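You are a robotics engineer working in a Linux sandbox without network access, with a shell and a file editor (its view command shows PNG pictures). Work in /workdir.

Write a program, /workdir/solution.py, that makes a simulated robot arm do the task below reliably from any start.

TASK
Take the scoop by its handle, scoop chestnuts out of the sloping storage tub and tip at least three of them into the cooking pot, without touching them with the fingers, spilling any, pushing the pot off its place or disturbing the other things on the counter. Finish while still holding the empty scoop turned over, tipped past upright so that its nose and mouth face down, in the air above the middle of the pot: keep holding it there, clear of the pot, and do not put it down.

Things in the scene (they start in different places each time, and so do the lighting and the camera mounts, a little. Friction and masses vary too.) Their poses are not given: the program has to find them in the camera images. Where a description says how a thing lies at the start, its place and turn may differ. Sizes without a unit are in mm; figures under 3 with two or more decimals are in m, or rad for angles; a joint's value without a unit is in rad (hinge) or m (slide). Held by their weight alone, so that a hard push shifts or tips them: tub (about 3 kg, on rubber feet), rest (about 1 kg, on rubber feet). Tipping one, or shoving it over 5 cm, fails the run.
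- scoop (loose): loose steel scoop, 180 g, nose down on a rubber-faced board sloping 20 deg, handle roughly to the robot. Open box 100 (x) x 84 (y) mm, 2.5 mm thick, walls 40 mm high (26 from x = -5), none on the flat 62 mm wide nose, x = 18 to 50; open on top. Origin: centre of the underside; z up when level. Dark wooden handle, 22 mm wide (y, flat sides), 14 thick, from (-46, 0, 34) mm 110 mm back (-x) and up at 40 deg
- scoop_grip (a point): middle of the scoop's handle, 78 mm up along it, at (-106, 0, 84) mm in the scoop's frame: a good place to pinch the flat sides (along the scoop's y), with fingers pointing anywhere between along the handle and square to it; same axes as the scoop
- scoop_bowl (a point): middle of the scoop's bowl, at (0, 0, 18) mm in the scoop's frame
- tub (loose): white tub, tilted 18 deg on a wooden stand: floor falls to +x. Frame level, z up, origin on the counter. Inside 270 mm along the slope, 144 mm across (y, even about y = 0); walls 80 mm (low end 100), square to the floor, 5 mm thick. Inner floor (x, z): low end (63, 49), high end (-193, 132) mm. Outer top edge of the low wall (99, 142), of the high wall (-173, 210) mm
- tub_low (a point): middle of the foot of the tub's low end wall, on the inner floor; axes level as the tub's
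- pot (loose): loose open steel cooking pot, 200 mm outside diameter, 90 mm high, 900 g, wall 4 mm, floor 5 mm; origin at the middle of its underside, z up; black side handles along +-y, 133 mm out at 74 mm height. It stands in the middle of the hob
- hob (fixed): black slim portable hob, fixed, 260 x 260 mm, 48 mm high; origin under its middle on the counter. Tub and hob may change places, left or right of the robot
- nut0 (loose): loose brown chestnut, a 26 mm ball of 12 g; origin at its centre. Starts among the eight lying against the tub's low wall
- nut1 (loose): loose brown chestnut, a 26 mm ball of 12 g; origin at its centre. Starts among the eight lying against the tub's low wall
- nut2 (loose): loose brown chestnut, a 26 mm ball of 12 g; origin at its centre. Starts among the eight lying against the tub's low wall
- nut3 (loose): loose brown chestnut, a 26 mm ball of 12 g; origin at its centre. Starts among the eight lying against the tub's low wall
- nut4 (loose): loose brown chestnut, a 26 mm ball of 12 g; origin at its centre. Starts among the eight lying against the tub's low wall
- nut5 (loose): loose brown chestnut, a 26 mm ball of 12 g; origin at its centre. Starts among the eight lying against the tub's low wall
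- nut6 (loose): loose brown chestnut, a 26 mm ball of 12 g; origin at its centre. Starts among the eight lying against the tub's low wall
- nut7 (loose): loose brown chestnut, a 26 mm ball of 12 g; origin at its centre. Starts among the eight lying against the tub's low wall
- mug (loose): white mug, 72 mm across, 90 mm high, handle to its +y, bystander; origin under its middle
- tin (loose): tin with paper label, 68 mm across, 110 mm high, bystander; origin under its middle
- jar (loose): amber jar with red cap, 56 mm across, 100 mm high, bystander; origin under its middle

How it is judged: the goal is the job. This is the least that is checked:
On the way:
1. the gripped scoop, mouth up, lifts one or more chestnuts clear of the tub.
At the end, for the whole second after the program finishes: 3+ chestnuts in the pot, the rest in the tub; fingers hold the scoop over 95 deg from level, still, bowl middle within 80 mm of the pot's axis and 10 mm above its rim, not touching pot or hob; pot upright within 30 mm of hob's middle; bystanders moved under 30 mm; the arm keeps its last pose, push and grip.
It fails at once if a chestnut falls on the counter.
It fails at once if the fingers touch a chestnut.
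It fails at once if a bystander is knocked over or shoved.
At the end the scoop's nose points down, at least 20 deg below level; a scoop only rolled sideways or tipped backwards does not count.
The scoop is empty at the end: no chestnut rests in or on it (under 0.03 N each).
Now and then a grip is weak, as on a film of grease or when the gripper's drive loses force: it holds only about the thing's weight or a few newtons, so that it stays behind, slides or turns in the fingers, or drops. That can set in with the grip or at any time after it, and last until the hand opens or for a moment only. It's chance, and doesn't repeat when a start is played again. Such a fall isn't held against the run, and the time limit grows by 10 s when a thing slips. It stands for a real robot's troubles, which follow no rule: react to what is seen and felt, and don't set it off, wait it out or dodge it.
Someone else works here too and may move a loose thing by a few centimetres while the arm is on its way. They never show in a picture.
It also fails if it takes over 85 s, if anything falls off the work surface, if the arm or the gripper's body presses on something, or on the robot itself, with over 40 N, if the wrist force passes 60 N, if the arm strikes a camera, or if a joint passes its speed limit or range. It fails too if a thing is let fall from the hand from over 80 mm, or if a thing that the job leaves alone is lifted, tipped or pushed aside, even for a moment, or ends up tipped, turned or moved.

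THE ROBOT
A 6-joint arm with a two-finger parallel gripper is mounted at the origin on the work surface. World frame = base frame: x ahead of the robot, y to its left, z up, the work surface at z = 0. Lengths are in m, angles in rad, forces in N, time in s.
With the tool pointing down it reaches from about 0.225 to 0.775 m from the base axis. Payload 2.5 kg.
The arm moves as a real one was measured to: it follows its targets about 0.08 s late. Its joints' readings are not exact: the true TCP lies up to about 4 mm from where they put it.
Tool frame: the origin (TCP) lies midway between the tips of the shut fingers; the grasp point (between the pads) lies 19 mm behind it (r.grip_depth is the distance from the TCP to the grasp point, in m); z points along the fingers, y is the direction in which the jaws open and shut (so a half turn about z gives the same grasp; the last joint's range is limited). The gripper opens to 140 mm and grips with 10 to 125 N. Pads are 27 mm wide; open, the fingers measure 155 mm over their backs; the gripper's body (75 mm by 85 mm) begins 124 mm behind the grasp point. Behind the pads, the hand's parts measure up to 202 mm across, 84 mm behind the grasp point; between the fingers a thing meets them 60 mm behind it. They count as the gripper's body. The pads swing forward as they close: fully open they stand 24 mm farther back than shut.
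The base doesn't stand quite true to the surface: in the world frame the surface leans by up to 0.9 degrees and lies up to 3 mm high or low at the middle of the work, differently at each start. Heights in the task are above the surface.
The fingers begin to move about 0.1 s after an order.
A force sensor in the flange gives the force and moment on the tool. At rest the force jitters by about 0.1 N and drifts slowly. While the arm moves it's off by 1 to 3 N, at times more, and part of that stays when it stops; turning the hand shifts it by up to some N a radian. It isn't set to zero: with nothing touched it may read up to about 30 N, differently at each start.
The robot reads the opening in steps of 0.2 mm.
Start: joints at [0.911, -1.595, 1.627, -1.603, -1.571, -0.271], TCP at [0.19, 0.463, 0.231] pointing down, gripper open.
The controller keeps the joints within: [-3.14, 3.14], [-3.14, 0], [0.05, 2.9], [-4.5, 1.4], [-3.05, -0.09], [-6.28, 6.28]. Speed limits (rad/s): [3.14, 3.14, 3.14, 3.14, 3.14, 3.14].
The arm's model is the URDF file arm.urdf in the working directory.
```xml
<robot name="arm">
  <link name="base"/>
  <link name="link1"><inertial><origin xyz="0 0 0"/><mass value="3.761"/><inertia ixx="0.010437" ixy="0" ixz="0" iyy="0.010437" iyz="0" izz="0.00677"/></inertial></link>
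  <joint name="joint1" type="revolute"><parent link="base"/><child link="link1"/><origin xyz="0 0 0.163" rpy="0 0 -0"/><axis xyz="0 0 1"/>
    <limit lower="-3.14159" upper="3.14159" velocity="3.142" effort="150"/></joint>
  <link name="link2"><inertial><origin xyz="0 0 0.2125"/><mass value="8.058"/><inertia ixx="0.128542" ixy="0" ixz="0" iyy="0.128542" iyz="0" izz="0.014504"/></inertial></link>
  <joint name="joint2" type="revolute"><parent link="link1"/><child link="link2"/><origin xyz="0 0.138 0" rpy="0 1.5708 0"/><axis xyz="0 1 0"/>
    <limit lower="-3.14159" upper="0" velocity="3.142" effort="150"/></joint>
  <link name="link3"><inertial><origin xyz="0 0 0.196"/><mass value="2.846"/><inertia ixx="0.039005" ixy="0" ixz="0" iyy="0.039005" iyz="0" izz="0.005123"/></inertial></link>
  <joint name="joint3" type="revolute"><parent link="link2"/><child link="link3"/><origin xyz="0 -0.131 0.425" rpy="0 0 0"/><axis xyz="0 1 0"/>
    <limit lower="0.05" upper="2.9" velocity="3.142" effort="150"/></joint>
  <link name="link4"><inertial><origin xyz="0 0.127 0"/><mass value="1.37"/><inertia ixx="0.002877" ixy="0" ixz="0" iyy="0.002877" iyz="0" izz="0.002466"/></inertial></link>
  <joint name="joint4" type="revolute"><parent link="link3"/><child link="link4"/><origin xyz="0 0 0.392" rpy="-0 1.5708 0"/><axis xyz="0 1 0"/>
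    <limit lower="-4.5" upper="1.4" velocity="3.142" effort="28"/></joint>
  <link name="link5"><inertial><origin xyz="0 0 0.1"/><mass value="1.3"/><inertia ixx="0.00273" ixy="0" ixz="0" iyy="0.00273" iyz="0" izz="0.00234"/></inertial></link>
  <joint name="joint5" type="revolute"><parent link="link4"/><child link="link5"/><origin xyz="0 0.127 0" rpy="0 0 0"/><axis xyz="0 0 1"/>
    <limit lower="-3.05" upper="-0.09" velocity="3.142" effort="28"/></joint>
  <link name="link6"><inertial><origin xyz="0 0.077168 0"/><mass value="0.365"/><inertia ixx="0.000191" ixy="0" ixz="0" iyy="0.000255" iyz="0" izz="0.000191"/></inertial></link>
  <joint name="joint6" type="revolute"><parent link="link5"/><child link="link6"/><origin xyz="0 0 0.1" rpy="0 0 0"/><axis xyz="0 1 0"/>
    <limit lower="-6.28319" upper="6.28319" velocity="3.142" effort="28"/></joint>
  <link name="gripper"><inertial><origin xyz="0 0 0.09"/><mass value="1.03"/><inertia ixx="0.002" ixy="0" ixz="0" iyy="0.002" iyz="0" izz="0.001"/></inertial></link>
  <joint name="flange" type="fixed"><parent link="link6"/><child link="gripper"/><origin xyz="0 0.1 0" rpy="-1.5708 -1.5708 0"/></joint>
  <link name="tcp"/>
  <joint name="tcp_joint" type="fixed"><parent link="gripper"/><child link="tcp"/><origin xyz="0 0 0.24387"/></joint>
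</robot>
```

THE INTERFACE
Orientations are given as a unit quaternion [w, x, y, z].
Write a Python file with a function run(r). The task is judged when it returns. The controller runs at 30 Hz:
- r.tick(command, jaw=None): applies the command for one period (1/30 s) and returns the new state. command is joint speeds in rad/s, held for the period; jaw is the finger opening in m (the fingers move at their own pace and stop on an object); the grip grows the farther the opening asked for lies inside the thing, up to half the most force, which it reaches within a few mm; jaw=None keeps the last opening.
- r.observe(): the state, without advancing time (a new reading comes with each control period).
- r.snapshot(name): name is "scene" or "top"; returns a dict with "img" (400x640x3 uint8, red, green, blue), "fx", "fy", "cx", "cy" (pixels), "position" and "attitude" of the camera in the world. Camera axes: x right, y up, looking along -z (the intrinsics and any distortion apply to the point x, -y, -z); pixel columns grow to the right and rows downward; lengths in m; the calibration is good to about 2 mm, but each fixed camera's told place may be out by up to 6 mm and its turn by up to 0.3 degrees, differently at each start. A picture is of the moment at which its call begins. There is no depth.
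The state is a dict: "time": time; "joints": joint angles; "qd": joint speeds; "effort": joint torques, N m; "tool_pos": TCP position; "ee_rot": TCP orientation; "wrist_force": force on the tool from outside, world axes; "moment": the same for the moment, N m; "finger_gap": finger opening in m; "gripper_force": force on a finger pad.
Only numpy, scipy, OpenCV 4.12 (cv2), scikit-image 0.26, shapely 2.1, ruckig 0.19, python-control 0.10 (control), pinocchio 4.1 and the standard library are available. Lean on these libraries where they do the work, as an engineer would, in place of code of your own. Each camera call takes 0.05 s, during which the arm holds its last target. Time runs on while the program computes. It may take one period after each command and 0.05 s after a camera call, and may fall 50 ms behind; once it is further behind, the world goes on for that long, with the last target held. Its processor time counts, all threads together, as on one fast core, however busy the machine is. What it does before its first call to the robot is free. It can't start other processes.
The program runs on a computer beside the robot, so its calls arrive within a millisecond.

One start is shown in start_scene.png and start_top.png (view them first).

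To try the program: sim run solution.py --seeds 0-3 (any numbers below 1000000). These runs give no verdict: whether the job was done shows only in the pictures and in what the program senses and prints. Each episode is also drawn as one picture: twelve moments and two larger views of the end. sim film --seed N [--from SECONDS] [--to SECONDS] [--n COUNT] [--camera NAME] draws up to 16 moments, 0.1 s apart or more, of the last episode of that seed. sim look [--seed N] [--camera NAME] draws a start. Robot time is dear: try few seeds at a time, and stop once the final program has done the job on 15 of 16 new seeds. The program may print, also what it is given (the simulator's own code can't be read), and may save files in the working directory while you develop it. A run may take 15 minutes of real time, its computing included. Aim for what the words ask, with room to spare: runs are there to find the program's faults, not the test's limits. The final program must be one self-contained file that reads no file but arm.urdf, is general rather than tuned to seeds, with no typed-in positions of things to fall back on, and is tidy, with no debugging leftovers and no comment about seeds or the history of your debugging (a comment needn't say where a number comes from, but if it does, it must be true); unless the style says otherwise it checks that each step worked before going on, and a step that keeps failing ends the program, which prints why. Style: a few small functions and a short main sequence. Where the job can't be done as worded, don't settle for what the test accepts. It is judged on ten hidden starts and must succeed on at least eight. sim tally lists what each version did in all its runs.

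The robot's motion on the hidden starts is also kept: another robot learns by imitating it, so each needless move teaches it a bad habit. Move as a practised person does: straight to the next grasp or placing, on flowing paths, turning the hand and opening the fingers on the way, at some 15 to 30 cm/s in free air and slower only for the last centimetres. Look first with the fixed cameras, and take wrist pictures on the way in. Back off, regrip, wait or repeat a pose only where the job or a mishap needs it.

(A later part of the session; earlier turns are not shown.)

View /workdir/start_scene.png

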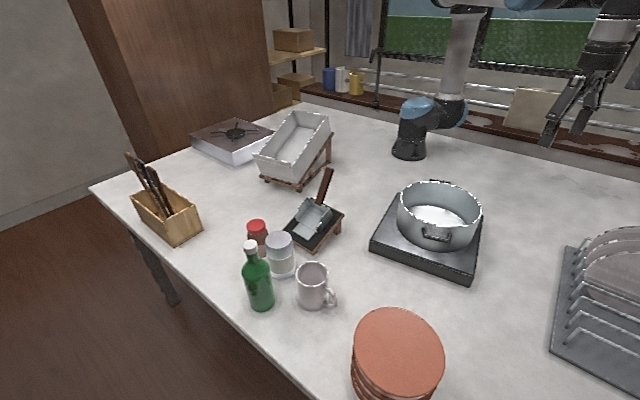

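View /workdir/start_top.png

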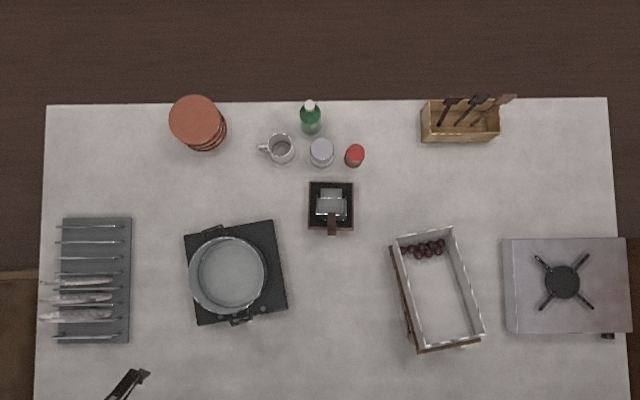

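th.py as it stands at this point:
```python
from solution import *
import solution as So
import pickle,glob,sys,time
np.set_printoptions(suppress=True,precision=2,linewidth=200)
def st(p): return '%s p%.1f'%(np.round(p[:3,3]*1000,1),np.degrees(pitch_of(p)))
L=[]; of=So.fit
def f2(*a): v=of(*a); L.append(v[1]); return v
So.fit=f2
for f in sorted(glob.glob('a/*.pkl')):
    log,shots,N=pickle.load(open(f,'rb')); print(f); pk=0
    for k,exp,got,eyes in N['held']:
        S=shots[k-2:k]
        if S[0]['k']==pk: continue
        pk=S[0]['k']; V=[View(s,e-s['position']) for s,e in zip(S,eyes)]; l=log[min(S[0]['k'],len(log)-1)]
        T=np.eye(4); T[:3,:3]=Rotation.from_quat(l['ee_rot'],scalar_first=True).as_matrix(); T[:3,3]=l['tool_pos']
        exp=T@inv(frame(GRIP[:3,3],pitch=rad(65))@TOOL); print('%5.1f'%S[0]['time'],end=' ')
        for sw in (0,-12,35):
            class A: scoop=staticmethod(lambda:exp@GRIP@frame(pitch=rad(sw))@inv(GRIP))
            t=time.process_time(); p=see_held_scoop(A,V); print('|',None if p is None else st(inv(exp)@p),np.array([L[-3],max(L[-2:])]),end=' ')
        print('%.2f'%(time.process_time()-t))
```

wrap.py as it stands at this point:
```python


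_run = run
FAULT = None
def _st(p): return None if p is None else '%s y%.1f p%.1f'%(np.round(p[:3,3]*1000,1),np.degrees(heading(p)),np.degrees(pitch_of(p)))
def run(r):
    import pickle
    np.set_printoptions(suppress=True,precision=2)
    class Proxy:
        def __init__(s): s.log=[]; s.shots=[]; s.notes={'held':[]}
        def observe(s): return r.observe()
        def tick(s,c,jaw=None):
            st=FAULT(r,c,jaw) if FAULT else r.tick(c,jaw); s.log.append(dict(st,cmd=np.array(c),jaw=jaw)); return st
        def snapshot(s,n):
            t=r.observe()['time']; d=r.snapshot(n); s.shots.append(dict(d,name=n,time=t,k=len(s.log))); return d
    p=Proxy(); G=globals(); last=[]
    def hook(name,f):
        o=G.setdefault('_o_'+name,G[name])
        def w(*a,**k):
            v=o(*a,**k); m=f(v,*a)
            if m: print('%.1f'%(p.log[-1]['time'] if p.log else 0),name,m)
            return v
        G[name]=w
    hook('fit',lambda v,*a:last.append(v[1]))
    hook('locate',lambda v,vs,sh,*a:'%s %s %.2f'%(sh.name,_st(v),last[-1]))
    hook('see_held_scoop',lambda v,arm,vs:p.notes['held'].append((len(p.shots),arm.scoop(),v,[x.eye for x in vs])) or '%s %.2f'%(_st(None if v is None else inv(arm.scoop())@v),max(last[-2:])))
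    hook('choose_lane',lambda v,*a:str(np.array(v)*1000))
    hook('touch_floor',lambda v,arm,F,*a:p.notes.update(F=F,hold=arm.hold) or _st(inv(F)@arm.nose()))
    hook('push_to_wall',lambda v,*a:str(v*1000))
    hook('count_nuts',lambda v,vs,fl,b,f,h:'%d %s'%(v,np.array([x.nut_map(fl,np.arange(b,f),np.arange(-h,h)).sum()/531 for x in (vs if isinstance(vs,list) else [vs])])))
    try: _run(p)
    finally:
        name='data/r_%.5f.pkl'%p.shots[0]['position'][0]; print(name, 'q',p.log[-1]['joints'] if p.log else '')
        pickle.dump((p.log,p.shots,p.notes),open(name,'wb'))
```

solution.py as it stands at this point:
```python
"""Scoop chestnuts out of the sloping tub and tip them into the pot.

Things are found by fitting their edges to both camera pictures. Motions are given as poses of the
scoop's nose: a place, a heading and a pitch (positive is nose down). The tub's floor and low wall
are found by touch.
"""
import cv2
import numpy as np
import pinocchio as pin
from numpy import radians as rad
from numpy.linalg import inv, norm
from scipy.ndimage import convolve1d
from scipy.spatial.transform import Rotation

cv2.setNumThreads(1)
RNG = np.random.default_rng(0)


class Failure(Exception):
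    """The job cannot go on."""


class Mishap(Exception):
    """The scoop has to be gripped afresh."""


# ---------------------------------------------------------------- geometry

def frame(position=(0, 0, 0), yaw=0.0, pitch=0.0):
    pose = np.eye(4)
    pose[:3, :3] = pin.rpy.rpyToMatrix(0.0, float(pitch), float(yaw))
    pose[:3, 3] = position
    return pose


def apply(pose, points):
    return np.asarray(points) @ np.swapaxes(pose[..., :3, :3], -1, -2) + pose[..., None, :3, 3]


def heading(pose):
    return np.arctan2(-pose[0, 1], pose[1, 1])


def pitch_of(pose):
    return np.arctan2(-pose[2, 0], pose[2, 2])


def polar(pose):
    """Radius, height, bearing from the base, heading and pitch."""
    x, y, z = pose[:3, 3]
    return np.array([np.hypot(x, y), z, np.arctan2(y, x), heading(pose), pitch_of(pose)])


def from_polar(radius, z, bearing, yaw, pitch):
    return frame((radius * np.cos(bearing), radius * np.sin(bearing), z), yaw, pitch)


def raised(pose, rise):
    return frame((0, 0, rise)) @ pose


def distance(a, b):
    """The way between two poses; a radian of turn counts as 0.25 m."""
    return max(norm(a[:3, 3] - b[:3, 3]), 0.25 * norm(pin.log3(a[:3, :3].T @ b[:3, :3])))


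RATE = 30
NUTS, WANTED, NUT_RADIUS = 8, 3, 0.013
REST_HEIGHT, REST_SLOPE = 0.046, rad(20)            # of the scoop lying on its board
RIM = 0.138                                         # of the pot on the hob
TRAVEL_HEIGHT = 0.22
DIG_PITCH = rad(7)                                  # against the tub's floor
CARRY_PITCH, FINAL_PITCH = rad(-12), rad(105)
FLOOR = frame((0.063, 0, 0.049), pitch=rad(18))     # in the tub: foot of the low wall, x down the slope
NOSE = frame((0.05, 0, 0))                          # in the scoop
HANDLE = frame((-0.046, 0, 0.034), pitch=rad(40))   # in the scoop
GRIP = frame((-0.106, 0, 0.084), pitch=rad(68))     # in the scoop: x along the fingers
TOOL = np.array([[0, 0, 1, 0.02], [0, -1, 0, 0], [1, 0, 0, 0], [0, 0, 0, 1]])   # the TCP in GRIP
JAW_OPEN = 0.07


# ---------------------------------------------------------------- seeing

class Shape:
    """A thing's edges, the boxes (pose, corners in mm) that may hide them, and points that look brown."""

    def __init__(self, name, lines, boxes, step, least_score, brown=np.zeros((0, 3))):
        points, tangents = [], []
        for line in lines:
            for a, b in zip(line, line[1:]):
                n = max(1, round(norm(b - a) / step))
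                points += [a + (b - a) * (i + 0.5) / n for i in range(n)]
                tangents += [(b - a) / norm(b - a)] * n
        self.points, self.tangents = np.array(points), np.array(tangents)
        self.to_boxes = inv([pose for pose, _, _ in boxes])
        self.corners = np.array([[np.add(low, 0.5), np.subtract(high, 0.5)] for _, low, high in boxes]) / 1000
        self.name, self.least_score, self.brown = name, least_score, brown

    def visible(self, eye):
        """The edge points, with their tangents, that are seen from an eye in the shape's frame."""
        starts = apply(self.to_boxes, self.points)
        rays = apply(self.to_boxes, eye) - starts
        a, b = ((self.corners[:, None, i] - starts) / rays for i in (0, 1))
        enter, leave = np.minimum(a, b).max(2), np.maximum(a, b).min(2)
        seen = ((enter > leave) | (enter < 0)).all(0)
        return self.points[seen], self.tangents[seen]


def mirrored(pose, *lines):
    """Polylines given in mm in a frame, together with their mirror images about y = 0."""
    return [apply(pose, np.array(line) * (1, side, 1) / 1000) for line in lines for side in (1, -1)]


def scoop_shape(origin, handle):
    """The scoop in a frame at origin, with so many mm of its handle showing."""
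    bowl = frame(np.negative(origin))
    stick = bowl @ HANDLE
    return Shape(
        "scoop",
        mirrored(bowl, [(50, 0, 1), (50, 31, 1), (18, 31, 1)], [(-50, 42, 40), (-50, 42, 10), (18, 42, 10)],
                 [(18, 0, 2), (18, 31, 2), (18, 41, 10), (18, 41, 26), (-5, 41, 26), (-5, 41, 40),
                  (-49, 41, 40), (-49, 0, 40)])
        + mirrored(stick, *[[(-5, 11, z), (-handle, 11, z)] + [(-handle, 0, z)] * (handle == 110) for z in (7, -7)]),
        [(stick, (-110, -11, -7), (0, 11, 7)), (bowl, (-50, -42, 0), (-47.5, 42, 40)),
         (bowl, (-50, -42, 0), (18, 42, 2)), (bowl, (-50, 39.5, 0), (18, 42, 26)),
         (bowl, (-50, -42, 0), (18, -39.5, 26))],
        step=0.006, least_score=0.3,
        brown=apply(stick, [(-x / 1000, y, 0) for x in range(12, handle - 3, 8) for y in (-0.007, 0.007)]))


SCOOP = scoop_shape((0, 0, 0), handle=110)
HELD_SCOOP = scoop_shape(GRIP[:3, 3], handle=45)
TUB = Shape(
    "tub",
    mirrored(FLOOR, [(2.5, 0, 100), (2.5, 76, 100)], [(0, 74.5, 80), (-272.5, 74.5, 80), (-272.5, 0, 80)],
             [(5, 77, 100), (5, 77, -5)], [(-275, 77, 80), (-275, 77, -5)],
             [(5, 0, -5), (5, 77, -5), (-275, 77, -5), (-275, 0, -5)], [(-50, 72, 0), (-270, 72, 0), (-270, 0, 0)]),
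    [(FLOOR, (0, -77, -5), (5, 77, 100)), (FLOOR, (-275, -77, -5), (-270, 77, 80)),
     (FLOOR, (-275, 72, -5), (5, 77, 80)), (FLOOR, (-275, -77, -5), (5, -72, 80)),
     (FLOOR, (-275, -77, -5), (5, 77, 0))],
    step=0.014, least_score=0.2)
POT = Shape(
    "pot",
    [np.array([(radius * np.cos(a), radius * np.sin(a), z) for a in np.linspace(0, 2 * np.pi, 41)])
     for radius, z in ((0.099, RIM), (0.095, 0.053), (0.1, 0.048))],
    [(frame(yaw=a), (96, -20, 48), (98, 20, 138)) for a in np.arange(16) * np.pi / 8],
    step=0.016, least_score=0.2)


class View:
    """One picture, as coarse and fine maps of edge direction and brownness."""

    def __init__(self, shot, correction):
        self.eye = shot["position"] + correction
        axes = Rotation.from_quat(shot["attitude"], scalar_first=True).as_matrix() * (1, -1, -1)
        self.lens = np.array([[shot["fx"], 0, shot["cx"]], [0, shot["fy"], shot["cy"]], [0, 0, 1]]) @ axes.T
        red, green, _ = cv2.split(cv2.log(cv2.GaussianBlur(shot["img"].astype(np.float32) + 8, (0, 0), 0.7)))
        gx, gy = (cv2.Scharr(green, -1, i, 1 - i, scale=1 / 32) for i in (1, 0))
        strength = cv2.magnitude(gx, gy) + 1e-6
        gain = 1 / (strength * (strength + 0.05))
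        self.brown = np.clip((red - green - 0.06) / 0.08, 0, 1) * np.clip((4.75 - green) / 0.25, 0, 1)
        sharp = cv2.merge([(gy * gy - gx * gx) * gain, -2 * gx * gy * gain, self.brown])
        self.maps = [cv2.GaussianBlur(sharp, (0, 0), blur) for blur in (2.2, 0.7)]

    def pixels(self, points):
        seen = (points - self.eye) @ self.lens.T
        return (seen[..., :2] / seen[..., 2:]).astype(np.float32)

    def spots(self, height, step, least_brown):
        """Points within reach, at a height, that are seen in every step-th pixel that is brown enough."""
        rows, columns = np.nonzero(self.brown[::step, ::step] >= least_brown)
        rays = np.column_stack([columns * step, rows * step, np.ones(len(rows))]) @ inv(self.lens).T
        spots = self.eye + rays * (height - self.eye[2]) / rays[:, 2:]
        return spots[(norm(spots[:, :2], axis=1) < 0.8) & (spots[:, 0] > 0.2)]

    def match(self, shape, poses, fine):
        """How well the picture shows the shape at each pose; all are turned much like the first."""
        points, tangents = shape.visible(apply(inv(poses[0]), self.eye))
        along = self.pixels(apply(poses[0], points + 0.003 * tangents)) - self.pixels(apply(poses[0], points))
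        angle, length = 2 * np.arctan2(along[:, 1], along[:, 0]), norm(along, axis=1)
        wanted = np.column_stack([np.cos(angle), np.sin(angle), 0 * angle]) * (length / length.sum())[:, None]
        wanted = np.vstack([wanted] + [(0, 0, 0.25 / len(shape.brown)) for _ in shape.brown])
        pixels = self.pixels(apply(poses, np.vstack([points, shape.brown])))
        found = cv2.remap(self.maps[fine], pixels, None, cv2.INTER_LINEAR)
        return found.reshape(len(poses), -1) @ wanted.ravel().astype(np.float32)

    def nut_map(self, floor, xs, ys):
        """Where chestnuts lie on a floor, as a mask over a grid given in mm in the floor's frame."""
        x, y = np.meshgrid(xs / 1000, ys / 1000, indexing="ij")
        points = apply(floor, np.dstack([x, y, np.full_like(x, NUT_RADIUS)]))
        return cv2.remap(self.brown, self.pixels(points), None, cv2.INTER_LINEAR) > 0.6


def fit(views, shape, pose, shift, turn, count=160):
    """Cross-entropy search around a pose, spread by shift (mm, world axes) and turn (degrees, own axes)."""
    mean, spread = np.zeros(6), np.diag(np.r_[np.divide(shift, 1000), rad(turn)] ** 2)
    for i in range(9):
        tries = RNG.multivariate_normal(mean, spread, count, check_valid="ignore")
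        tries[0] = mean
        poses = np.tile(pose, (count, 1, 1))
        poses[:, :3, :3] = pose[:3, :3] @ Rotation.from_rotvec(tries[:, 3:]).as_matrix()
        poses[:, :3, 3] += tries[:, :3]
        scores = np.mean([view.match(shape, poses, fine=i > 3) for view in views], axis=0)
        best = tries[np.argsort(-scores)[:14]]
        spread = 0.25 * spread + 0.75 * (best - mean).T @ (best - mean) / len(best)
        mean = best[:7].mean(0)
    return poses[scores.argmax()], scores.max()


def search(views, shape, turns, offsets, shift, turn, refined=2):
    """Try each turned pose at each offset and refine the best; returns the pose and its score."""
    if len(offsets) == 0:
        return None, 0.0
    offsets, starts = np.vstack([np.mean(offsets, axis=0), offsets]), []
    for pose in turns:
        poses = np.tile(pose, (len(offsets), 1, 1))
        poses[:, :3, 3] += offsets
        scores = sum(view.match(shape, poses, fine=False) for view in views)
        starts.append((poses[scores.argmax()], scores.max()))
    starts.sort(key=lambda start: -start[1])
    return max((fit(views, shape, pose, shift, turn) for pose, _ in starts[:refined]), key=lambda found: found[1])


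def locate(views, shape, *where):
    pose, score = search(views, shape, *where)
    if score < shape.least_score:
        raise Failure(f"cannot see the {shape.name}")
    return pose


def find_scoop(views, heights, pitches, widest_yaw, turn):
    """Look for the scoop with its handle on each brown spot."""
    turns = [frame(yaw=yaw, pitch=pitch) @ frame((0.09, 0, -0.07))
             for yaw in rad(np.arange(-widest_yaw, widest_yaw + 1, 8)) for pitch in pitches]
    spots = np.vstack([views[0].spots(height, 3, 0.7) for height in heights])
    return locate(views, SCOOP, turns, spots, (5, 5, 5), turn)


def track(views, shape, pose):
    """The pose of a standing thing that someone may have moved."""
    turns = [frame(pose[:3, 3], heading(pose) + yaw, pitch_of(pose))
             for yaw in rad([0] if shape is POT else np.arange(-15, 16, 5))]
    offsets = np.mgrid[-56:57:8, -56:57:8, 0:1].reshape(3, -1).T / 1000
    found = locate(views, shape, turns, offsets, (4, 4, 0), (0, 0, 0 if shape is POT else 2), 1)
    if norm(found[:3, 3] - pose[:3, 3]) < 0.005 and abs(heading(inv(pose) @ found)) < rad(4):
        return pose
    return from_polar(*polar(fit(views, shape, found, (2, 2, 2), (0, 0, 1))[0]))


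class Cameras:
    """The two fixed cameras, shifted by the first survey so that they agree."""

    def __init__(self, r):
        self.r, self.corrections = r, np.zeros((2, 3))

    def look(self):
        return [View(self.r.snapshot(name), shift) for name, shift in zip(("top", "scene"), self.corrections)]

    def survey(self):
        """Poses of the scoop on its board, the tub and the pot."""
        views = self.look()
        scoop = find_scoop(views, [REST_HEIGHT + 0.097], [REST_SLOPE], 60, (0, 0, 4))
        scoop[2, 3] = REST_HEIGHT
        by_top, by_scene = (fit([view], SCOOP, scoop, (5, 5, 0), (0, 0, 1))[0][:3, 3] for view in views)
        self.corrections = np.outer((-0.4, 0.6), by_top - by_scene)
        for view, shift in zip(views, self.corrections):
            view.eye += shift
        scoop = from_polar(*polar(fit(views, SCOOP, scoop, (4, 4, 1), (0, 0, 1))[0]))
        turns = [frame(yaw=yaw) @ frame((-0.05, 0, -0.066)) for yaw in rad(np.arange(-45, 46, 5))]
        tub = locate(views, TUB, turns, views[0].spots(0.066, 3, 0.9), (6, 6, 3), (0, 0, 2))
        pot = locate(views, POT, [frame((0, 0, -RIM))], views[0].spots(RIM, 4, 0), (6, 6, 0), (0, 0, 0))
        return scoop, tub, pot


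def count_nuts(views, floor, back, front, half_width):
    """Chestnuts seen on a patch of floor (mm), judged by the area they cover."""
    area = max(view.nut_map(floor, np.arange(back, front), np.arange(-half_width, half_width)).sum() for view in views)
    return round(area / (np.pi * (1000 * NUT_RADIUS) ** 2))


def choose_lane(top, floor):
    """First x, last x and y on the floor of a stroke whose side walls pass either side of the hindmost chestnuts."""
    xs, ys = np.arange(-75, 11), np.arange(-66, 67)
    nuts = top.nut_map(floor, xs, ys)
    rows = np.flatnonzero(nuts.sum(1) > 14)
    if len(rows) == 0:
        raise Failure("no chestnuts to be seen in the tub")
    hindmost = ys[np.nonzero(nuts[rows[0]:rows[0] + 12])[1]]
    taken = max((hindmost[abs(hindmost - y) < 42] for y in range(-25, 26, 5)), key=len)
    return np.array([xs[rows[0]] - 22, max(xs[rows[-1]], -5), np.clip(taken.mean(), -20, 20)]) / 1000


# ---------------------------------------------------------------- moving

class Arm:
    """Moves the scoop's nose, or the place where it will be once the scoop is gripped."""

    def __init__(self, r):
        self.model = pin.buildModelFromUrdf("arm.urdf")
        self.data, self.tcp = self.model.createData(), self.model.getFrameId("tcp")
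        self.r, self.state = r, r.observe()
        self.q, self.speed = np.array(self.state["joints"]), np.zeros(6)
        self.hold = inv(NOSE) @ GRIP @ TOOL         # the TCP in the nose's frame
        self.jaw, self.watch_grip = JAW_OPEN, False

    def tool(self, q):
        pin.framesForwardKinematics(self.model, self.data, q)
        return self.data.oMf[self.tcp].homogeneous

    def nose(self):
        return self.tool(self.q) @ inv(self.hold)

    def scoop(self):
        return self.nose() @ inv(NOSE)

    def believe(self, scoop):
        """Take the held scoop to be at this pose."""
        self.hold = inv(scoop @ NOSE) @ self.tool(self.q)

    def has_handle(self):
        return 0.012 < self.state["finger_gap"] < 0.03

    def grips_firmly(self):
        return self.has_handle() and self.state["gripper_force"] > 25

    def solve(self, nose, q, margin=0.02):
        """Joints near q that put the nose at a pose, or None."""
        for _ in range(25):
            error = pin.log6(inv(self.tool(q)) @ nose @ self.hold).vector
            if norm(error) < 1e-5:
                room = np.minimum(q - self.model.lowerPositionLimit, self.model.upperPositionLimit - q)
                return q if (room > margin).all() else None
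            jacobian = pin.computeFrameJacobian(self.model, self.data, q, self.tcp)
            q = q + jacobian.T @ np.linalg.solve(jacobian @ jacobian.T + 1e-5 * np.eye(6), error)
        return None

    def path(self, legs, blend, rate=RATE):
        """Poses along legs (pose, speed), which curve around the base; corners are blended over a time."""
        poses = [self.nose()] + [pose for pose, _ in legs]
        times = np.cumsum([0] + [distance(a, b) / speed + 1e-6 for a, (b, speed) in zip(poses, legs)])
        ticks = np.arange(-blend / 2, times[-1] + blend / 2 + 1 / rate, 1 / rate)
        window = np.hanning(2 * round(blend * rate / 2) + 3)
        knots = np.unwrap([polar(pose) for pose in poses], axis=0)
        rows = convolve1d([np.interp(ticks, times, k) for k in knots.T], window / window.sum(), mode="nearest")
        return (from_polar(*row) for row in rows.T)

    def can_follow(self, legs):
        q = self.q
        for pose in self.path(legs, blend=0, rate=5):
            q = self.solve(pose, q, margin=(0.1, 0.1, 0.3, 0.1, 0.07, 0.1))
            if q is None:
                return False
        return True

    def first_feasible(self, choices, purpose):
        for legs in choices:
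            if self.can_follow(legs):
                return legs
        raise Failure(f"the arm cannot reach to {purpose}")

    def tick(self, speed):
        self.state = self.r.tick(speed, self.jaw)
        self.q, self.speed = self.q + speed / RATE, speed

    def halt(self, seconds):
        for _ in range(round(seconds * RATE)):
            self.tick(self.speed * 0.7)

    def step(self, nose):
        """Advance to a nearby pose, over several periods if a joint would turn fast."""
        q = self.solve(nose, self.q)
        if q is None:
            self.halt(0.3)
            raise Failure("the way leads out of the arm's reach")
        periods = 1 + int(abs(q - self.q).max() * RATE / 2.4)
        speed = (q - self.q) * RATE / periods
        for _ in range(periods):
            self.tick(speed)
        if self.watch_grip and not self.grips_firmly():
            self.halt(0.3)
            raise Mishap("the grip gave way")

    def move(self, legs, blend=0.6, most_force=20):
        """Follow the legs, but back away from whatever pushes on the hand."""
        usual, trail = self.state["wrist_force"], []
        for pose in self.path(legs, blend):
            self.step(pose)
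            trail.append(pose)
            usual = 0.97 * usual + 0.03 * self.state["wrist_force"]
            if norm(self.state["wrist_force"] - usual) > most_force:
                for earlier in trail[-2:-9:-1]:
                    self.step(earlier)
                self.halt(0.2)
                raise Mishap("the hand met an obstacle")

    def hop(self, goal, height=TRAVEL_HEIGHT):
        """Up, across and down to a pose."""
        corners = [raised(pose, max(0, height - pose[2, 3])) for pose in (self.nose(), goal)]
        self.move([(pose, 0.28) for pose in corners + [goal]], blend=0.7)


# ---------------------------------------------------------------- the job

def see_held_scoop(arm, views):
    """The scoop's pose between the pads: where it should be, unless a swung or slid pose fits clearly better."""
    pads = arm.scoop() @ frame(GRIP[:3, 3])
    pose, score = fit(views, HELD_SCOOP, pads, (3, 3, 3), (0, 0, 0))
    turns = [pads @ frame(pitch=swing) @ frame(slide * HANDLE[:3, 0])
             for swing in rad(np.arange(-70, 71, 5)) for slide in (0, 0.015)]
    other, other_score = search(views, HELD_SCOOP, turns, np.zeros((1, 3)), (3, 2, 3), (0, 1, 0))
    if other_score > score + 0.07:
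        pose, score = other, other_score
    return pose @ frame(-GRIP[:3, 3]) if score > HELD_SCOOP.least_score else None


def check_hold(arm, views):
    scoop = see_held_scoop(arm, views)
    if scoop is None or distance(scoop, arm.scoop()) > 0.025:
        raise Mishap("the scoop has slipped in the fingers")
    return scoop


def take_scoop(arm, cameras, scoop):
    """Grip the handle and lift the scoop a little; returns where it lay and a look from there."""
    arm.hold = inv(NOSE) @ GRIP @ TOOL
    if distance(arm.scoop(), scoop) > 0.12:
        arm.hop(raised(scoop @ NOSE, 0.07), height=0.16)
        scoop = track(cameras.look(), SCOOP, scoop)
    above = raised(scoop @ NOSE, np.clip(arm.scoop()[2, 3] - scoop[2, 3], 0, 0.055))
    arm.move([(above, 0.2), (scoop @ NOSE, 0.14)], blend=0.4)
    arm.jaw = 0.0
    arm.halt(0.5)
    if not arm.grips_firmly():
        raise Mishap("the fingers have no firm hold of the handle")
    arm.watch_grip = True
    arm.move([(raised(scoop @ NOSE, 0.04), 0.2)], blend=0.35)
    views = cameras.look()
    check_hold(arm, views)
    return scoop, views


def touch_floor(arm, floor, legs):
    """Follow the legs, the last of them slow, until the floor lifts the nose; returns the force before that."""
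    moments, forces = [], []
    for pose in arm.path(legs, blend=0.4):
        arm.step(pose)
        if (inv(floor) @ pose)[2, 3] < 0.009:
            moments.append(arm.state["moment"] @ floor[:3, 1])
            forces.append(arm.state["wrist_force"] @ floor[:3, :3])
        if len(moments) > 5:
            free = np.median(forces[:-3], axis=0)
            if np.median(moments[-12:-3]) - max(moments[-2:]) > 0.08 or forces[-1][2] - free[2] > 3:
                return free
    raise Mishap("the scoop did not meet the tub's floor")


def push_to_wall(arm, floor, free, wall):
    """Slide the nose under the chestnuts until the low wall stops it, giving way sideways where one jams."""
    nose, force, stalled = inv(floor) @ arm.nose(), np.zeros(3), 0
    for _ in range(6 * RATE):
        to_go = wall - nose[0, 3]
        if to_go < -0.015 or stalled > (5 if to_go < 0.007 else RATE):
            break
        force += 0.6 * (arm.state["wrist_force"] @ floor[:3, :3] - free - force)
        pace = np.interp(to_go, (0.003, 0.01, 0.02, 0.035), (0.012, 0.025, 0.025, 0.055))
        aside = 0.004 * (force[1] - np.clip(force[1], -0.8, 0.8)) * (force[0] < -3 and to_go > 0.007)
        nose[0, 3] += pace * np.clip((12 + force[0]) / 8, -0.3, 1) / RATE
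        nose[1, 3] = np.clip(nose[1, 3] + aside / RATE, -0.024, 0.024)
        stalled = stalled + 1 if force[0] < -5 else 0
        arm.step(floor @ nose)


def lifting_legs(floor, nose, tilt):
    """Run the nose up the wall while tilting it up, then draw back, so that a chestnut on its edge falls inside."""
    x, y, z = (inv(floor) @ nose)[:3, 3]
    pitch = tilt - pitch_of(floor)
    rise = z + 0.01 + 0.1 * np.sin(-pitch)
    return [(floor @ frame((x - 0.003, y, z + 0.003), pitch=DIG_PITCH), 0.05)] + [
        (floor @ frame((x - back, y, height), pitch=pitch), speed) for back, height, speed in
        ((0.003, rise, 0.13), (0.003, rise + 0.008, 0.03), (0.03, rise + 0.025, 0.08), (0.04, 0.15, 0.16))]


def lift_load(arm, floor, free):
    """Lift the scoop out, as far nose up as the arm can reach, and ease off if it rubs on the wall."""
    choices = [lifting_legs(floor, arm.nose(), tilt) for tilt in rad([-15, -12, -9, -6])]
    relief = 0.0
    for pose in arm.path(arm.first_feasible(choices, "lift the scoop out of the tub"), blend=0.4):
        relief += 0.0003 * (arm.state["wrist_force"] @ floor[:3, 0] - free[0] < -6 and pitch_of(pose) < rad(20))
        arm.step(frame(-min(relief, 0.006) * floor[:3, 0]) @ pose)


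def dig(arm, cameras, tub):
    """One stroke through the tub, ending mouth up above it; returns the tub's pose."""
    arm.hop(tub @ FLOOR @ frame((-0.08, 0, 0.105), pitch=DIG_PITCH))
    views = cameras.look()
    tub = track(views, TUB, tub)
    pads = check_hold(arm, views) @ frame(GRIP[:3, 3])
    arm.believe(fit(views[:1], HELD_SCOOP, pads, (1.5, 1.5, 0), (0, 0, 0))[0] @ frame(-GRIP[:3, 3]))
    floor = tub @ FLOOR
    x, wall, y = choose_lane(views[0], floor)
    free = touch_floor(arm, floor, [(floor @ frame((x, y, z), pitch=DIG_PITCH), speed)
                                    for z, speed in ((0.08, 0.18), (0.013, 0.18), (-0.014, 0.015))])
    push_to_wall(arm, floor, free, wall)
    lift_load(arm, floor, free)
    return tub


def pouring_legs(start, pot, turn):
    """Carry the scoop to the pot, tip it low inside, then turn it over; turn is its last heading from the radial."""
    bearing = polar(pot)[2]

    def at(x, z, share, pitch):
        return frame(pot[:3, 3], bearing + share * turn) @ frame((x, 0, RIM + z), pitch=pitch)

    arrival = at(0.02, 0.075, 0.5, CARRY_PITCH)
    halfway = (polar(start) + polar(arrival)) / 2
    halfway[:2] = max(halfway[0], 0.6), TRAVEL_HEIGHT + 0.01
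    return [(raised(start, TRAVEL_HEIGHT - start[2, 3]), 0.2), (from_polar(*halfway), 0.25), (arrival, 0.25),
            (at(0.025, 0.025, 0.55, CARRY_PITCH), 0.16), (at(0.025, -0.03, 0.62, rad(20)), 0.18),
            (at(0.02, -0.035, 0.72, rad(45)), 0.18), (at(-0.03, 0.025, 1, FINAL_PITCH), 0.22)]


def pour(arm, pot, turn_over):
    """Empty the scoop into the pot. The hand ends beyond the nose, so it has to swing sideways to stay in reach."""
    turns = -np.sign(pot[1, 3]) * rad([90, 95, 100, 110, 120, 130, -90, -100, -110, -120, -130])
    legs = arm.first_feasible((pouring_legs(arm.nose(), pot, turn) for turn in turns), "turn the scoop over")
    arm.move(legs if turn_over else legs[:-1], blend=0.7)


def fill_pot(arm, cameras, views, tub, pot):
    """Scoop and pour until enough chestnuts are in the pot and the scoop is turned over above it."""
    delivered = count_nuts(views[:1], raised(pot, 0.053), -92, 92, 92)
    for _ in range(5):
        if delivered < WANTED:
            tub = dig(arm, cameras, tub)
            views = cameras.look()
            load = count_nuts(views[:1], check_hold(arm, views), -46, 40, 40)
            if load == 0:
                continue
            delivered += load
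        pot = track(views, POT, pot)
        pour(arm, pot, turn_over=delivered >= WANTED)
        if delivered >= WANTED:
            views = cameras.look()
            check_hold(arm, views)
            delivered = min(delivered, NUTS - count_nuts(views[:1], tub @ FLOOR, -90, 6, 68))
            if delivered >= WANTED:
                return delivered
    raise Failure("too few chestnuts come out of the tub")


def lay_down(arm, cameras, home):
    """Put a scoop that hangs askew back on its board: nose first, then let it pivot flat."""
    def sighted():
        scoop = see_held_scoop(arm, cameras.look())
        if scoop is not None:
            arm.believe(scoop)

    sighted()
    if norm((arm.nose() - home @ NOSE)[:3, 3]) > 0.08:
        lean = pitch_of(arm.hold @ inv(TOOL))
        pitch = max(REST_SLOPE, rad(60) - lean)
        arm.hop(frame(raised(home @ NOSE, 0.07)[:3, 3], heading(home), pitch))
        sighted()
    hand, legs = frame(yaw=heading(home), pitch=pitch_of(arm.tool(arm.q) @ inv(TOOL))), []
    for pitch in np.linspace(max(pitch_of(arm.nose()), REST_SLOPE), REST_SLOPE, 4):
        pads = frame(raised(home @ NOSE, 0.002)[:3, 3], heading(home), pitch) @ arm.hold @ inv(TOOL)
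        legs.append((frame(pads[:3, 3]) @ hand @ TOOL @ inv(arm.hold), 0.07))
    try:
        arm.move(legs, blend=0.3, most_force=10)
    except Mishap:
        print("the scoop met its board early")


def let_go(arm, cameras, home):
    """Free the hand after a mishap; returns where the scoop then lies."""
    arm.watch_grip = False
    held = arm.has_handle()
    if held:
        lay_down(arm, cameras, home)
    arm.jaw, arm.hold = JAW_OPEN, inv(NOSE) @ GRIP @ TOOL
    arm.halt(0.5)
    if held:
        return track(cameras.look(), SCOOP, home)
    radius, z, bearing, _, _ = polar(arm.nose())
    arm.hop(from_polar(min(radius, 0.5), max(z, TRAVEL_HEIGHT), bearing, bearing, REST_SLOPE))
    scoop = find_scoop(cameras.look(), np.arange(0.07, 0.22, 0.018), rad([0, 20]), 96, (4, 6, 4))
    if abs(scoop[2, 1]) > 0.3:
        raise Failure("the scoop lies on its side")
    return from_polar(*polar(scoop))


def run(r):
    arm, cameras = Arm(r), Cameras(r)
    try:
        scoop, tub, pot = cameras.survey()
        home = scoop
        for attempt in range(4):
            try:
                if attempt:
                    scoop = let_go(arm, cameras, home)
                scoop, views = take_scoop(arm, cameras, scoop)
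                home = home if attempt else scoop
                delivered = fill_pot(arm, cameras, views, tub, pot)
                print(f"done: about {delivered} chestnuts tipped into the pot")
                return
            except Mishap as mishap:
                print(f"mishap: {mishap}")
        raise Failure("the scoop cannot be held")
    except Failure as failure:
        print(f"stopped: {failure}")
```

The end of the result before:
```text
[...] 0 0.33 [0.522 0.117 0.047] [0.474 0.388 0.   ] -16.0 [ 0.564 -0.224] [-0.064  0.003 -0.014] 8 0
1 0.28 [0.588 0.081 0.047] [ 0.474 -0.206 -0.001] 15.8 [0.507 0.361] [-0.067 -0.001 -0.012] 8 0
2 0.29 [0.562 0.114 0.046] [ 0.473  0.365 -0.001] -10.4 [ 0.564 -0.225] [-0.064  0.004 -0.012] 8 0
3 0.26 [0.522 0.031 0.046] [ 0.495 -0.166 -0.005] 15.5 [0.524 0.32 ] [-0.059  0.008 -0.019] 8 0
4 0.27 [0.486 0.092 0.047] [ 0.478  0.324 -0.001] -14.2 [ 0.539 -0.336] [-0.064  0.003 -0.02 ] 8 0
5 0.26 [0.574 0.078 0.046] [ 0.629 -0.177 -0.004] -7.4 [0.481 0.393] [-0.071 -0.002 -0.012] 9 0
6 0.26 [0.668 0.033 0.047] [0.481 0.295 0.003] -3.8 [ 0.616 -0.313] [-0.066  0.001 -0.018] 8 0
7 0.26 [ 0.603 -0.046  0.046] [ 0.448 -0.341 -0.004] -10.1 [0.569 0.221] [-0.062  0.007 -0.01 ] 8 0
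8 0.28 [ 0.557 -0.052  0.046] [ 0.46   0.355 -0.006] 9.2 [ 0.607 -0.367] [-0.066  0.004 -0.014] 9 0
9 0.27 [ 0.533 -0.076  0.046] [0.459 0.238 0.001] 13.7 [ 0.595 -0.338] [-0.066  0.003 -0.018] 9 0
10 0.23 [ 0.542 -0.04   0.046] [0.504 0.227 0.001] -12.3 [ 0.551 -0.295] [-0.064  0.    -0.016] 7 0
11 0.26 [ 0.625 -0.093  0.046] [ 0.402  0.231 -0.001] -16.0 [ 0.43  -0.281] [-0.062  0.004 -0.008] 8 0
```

```bash
cd /workdir; cat > ed.py <<'E'
class Ed:
    def __init__(s,f): s.f=f; s.s=open(f).read()
    def rep(s,a,b):
        assert s.s.count(a)==1,a
        s.s=s.s.replace(a,b); open(s.f,'w').write(s.s)
    def span(s,a,b,new):
        i=s.s.index(a); j=s.s.index(b,i) if b else len(s.s); s.s=s.s[:i]+new+s.s[j:]; open(s.f,'w').write(s.s)
E
python - <<'E'
from ed import Ed
e=Ed('solution.py')
e.rep("score + 0.07","score + 0.04")
e.rep("""[(-50, 42, 40), (-50, 42, 10), (18, 42, 10)],
""","""[(-50, 42, 40), (-50, 42, 10), (18, 42, 10)],
                 [(-50, 0, 0), (-50, 31, 0), (-50, 42, 10)],
""")
e.rep('''        if self.watch_grip and not self.grips_firmly():
            self.halt(0.3)
            raise Mishap("the grip gave way")''','''        if self.holding and not self.has_handle():
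            self.halt(0.3)
            raise Mishap("the scoop has left the fingers")''')
e.s=e.s.replace("watch_grip","holding")
e.span("def check_hold","def take_scoop",'''def check_hold(arm, scoop):
    if scoop is None or distance(scoop, arm.scoop()) > 0.035:
        raise Mishap("the scoop has slipped in the fingers")
    if not arm.grips_firmly():
        raise Mishap("the grip is weak")
    return scoop


''')
e.rep('''    check_hold(arm, views)
    return scoop, views''','''    check_hold(arm, see_held_scoop(arm, views))
    return scoop, views''')
e.rep("pads = check_hold(arm, views) @","pads = check_hold(arm, see_held_scoop(arm, views)) @")
e.span("def fill_pot","def let_go",'''def inspect_load(arm, views):
    """How many chestnuts the scoop holds. A loaded scoop is carried on even if it has turned in the fingers."""
    scoop = see_held_scoop(arm, views)
    load = 0 if scoop is None or pitch_of(scoop) > 0 else count_nuts(views, scoop, -46, 25, 40)
    if load == 0:
        check_hold(arm, scoop)
    arm.believe(scoop)
    return load


def fill_pot(arm, cameras, views, tub, pot):
    """Scoop and pour until enough chestnuts are in the pot and the scoop is turned over above it."""
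    delivered = count_nuts(views[:1], raised(pot, 0.053), -92, 92, 92)
    for _ in range(4):
        if delivered < WANTED:
            tub = dig(arm, cameras, tub)
            views = cameras.look()
            load = inspect_load(arm, views)
            if load == 0:
                continue
            delivered += load
        pot = track(views, POT, pot)
        pour(arm, pot, turn_over=delivered >= WANTED)
        if delivered >= WANTED:
            views = cameras.look()
            check_hold(arm, see_held_scoop(arm, views))
            delivered = min(delivered, NUTS - count_nuts(views[:1], tub @ FLOOR, -75, 6, 66))
            if delivered >= WANTED:
                return delivered
    raise Failure("too few chestnuts come out of the tub")


def lay_down(arm, cameras, home):
    """Put a scoop that hangs askew back on its board: nose first, then pivot it flat."""
    nose = raised(home @ NOSE, 0.002)
    if distance(arm.nose(), nose) > 0.08:
        arm.hop(raised(nose, 0.075), height=TRAVEL_HEIGHT + 0.02)
    scoop = see_held_scoop(arm, cameras.look())
    if scoop is not None:
        arm.believe(scoop)
    swing, legs = pitch_of(arm.nose()) - REST_SLOPE, []
    for share in np.linspace(0, 1, 4):
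        pads = nose @ frame(pitch=max(swing, 0) * (1 - share)) @ arm.hold @ inv(TOOL)
        lean = pitch_of(home @ GRIP) - share * np.clip(swing, rad(-15), rad(25))
        legs.append((frame(pads[:3, 3], heading(home), lean) @ TOOL @ inv(arm.hold), 0.08))
    try:
        arm.move(legs, blend=0.3, most_force=10)
    except Mishap:
        print("the scoop met its board early")


''')
e.rep('''    arm.holding = False
    held = arm.has_handle()
    if held:
        lay_down(arm, cameras, home)
    arm.jaw, arm.hold = JAW_OPEN, inv(NOSE) @ GRIP @ TOOL
''','''    arm.holding, arm.hold = False, HOLD
    if arm.has_handle():
        lay_down(arm, cameras, home)
    laid_down = arm.has_handle()
    arm.jaw, arm.hold = JAW_OPEN, HOLD
''')
e.rep("    if held:\n","    if laid_down:\n")
e.rep("    arm.hold = inv(NOSE) @ GRIP @ TOOL\n","")
e.rep("        self.hold = inv(NOSE) @ GRIP @ TOOL         # the TCP in the nose's frame\n        self.jaw, self.holding = JAW_OPEN, False","        self.hold, self.jaw, self.holding = HOLD, JAW_OPEN, False")
e.rep("JAW_OPEN = 0.07","HOLD = inv(NOSE) @ GRIP @ TOOL                      # the TCP in the nose's frame\nJAW_OPEN = 0.07")
w=Ed('wrap.py')
w.rep("'%s %.2f'%(_st(None if v is None else inv(arm.scoop())@v),max(last[-2:]))","'%s %.2f %.2f'%(_st(None if v is None else inv(arm.scoop())@v),last[-3],max(last[-2:]))")
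w.rep("lambda v,*a:str(v*1000))","lambda v,arm,F,*a:_st(inv(F)@arm.nose()))")
E
OMP_NUM_THREADS=1 python th.py | grep -E "^ (68|21.3|62)"; cat solution.py wrap.py > dev.py; sim run dev.py --seeds 2-5
```

```text
 62.0 | [ -0.7   0.8 -11.8] p5.4 [0.54 0.59] | [ -0.8   0.7 -11.8] p5.6 [0.45 0.59] | [ -1.    0.8 -11.8] p5.5 [0.43 0.59] 0.06
 68.2 | [-9.2 -1.3 -8.5] p-0.0 [0.39 0.42] | [ -3.8  -1.8 -11.7] p4.5 [0.22 0.42] | [-110.5    6.7  -30. ] p35.0 [0.39 0.42] 0.06
 21.3 | [ 0.3  2.1 -0.7] p-0.0 [0.49 0.49] | [-0.6  2.  -1.7] p1.0 [0.32 0.49] | [-0.3  2.  -1.5] p0.8 [0.25 0.49] 0.06
seed 2: ran (22.81 s, 0.41 s of it while the program computed)
  peaks (forces smoothed over 0.04 s; joint_speed as a share of its limit): {'wrist_N': 18.45, 'joint_speed': 0.43}
  printed:
    0.0 locate scoop [562.7 114.6  47.6] y-26.0 p20.0 0.65
    0.0 locate tub [473.2 365.4  -0.8] y-10.4 p-0.0 0.46
    0.0 locate pot [ 563.7 -224.8   -0. ] y-0.0 p-0.0 0.52
    3.7 locate scoop [562.5 113.4  46.3] y-25.2 p20.0 0.59
    5.8 see_held_scoop [ 0.8  0.  -0.4] y-0.0 p-0.0 0.66 0.66
    5.8 count_nuts 0 [0.]
    8.4 locate tub [473.4 365.4  -0.8] y-10.4 p-0.0 0.31
    8.4 see_held_scoop [ 2.4 -0.4 -0. ] y0.0 p0.0 0.59 0.59
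    8.4 choose_lane [-64.     4.   -11.67]
    10.1 touch_floor [-64.  -11.7   1.6] y-0.0 p7.0
    12.2 push_to_wall [  2.5 -11.7   1.6] y-0.0 p7.0
    15.1 see_held_scoop [ 1.6  0.4 -1.1] y0.0 p0.0 0.59 0.59
    15.1 count_nuts 4 [4.25 4.45]
    15.1 locate pot [ 563.5 -224.8   -0. ] y-0.0 p-0.0 0.52
    21.4 see_held_scoop [-15.6  -1.2  -1.9] y-0.0 p0.0 0.36 0.37
    21.4 count_nuts 2 [2.26]
    done: about 4 chestnuts tipped into the pot
    data/r_0.51755.pkl q [ 0.04 -0.77  0.85 -0.37 -2.71 -0.27]
seed 3: ran (22.36 s, 0.39 s of it while the program computed)
  peaks (forces smoothed over 0.04 s; joint_speed as a share of its limit): {'wrist_N': 19.92, 'joint_speed': 0.49}
  printed:
    0.0 locate scoop [516.   26.5  34.8] y12.9 p19.8 0.70
    0.0 locate tub [ 495.  -166.8   -5.8] y15.3 p-0.0 0.47
    0.0 locate pot [523.5 319.8  -0. ] y-0.0 p-0.0 0.49
    3.7 locate scoop [522.3  31.2  45.3] y9.9 p19.8 0.56
    5.9 see_held_scoop [ 2.6 -1.4  3.5] y-0.0 p-0.0 0.65 0.66
    5.9 count_nuts 0 [0.]
    8.2 locate tub [ 496.3 -165.9   -5.8] y15.0 p-0.0 0.33
    8.2 see_held_scoop [ 0.5 -0.5 -2.7] y-0.0 p0.0 0.55 0.55
    8.2 choose_lane [-59.     8.   -17.88]
    9.9 touch_floor [-59.  -17.9   1.9] y0.0 p7.0
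    12.0 push_to_wall [  6.5 -17.9   1.9] y0.0 p7.0
    14.9 see_held_scoop [-1.7 -1.6 -4.5] y-0.0 p0.0 0.58 0.58
    14.9 count_nuts 5 [4.64 5.16]
    14.9 locate pot [523.4 319.8  -0. ] y-0.0 p-0.0 0.49
    20.9 see_held_scoop [-6.3  5.7  4.9] y0.0 p0.0 0.57 0.59
    20.9 count_nuts 1 [0.82]
    done: about 5 chestnuts tipped into the pot
    data/r_0.53065.pkl q [-0.23 -0.7   0.73 -0.2  -0.79  0.12]
seed 4: ran (22.77 s, 0.38 s of it while the program computed)
  peaks (forces smoothed over 0.04 s; joint_speed as a share of its limit): {'wrist_N': 18.53, 'joint_speed': 0.64}
  printed:
    0.0 locate scoop [491.8  92.6  55.8] y33.6 p20.0 0.67
    0.0 locate tub [477.1 324.2  -1.4] y-14.3 p-0.0 0.45
    0.0 locate pot [ 538.1 -335.5   -0. ] y-0.0 p-0.0 0.39
    3.4 locate scoop [485.4  91.8  46. ] y32.1 p20.0 0.60
    5.6 see_held_scoop [0.3 0.4 0.4] y0.0 p-0.0 0.69 0.70
    5.6 count_nuts 0 [0.]
    7.9 locate tub [477.5 323.1  -1.4] y-13.7 p-0.0 0.34
    7.9 see_held_scoop [ 2.7 -0.9 -0.8] y0.0 p0.0 0.57 0.57
    7.9 choose_lane [-64.     4.   -19.09]
    9.7 touch_floor [-64.  -19.1  -0.8] y-0.0 p7.0
    11.9 push_to_wall [  3.6 -19.1  -0.8] y-0.0 p7.0
    14.8 see_held_scoop [-5.1  1.8  1.7] y-0.0 p0.0 0.54 0.54
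    14.8 count_nuts 4 [4.41 3.43]
    14.8 locate pot [ 538.1 -335.9   -0. ] y-0.0 p-0.0 0.39
    21.4 see_held_scoop [-0.2  9.8 -1. ] y0.0 p-0.0 0.41 0.38
    21.4 count_nuts 3 [3.04]
    done: about 4 chestnuts tipped into the pot
    data/r_0.55101.pkl q [-0.16 -0.72  0.76 -0.35 -2.73 -0.28]
seed 5: ran (49.42 s, 0.68 s of it while the program computed)
  peaks (forces smoothed over 0.04 s; joint_speed as a share of its limit): {'wrist_N': 30.0, 'joint_speed': 0.56}
  printed:
    0.0 locate scoop [575.9  77.9  47.6] y8.4 p20.0 0.69
    0.0 locate tub [ 629.  -176.9   -2.8] y-7.5 p-0.0 0.48
    0.0 locate pot [480.7 392.6  -0. ] y-0.0 p-0.0 0.44
    3.7 locate scoop [573.1  77.7  46.2] y7.1 p19.9 0.53
    5.8 see_held_scoop [ 2.  -2.2  2. ] y-0.0 p-0.0 0.56 0.57
    5.8 count_nuts 0 [0.]
    8.4 locate tub [ 629.4 -177.2   -2.8] y-7.2 p-0.0 0.35
    8.4 see_held_scoop [ 0.3 -3.1 -1.5] y-0.0 p0.0 0.41 0.41
    8.4 choose_lane [-60.    -2.   -11.03]
    10.5 touch_floor [-60.  -11.   -4.2] y0.0 p7.0
    12.6 push_to_wall [ -8.9 -11.   -4.2] y0.0 p7.0
    15.6 see_held_scoop [ 1.7 -1.   0.5] y-0.0 p0.0 0.61 0.61
    15.6 count_nuts 1 [1.17 0.29]
    15.6 locate pot [480.6 392.5  -0. ] y-0.0 p-0.0 0.45
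    24.2 locate tub [ 628.  -177.4   -2.8] y-7.8 p-0.0 0.35
    24.2 see_held_scoop [-2.4 -0.  -0.4] y0.0 p-0.0 0.42 0.43
    24.2 choose_lane [-70.   5.  20.]
    26.2 touch_floor [-70.   20.   -1.5] y0.0 p7.0
    28.1 push_to_wall [-23.2  19.6  -1.5] y0.0 p7.0
    31.1 see_held_scoop [3.4 0.1 0.2] y-0.0 p0.0 0.63 0.64
    31.1 count_nuts 0 [0.01 0.  ]
    32.8 locate tub [ 628.3 -177.7   -2.8] y-7.6 p-0.0 0.35
    32.8 see_held_scoop [-3.6 -1.6 -2.7] y-0.0 p0.0 0.41 0.42
    32.8 choose_lane [-70.   5.  20.]
    34.7 touch_floor [-70.   20.   -1.6] y0.0 p7.0
    36.7 push_to_wall [-22.7  19.5  -1.6] y0.0 p7.0
    39.6 see_held_scoop [3.  0.5 0.8] y0.0 p-0.0 0.61 0.63
    39.6 count_nuts 0 [0.01 0.  ]
    41.3 locate tub [ 628.9 -177.    -2.8] y-7.1 p-0.0 0.35
    41.3 see_held_scoop [-2.6 -0.8 -1.4] y0.0 p-0.0 0.41 0.43
    41.3 choose_lane [-70.   5.  20.]
    43.0 touch_floor [-70.  20.   1.] y0.0 p7.0
    45.0 push_to_wall [-22.6  19.1   1. ] y0.0 p7.0
    47.9 see_held_scoop [-0.2  0.9 -2.7] y0.0 p6.6 0.59 0.64
    47.9 count_nuts 0 [0.07 0.  ]
    stopped: too few chestnuts come out of the tub
    data/r_0.52725.pkl q [-0.74 -1.93  2.18 -2.37 -1.22 -0.51]
seed 2 drawn, picture: /workdir/pics/film_21_2.png
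seed 3 drawn, picture: /workdir/pics/film_21_3.png
seed 4 drawn, picture: /workdir/pics/film_21_4.png
seed 5 drawn, picture: /workdir/pics/film_21_5.png
4 run
```

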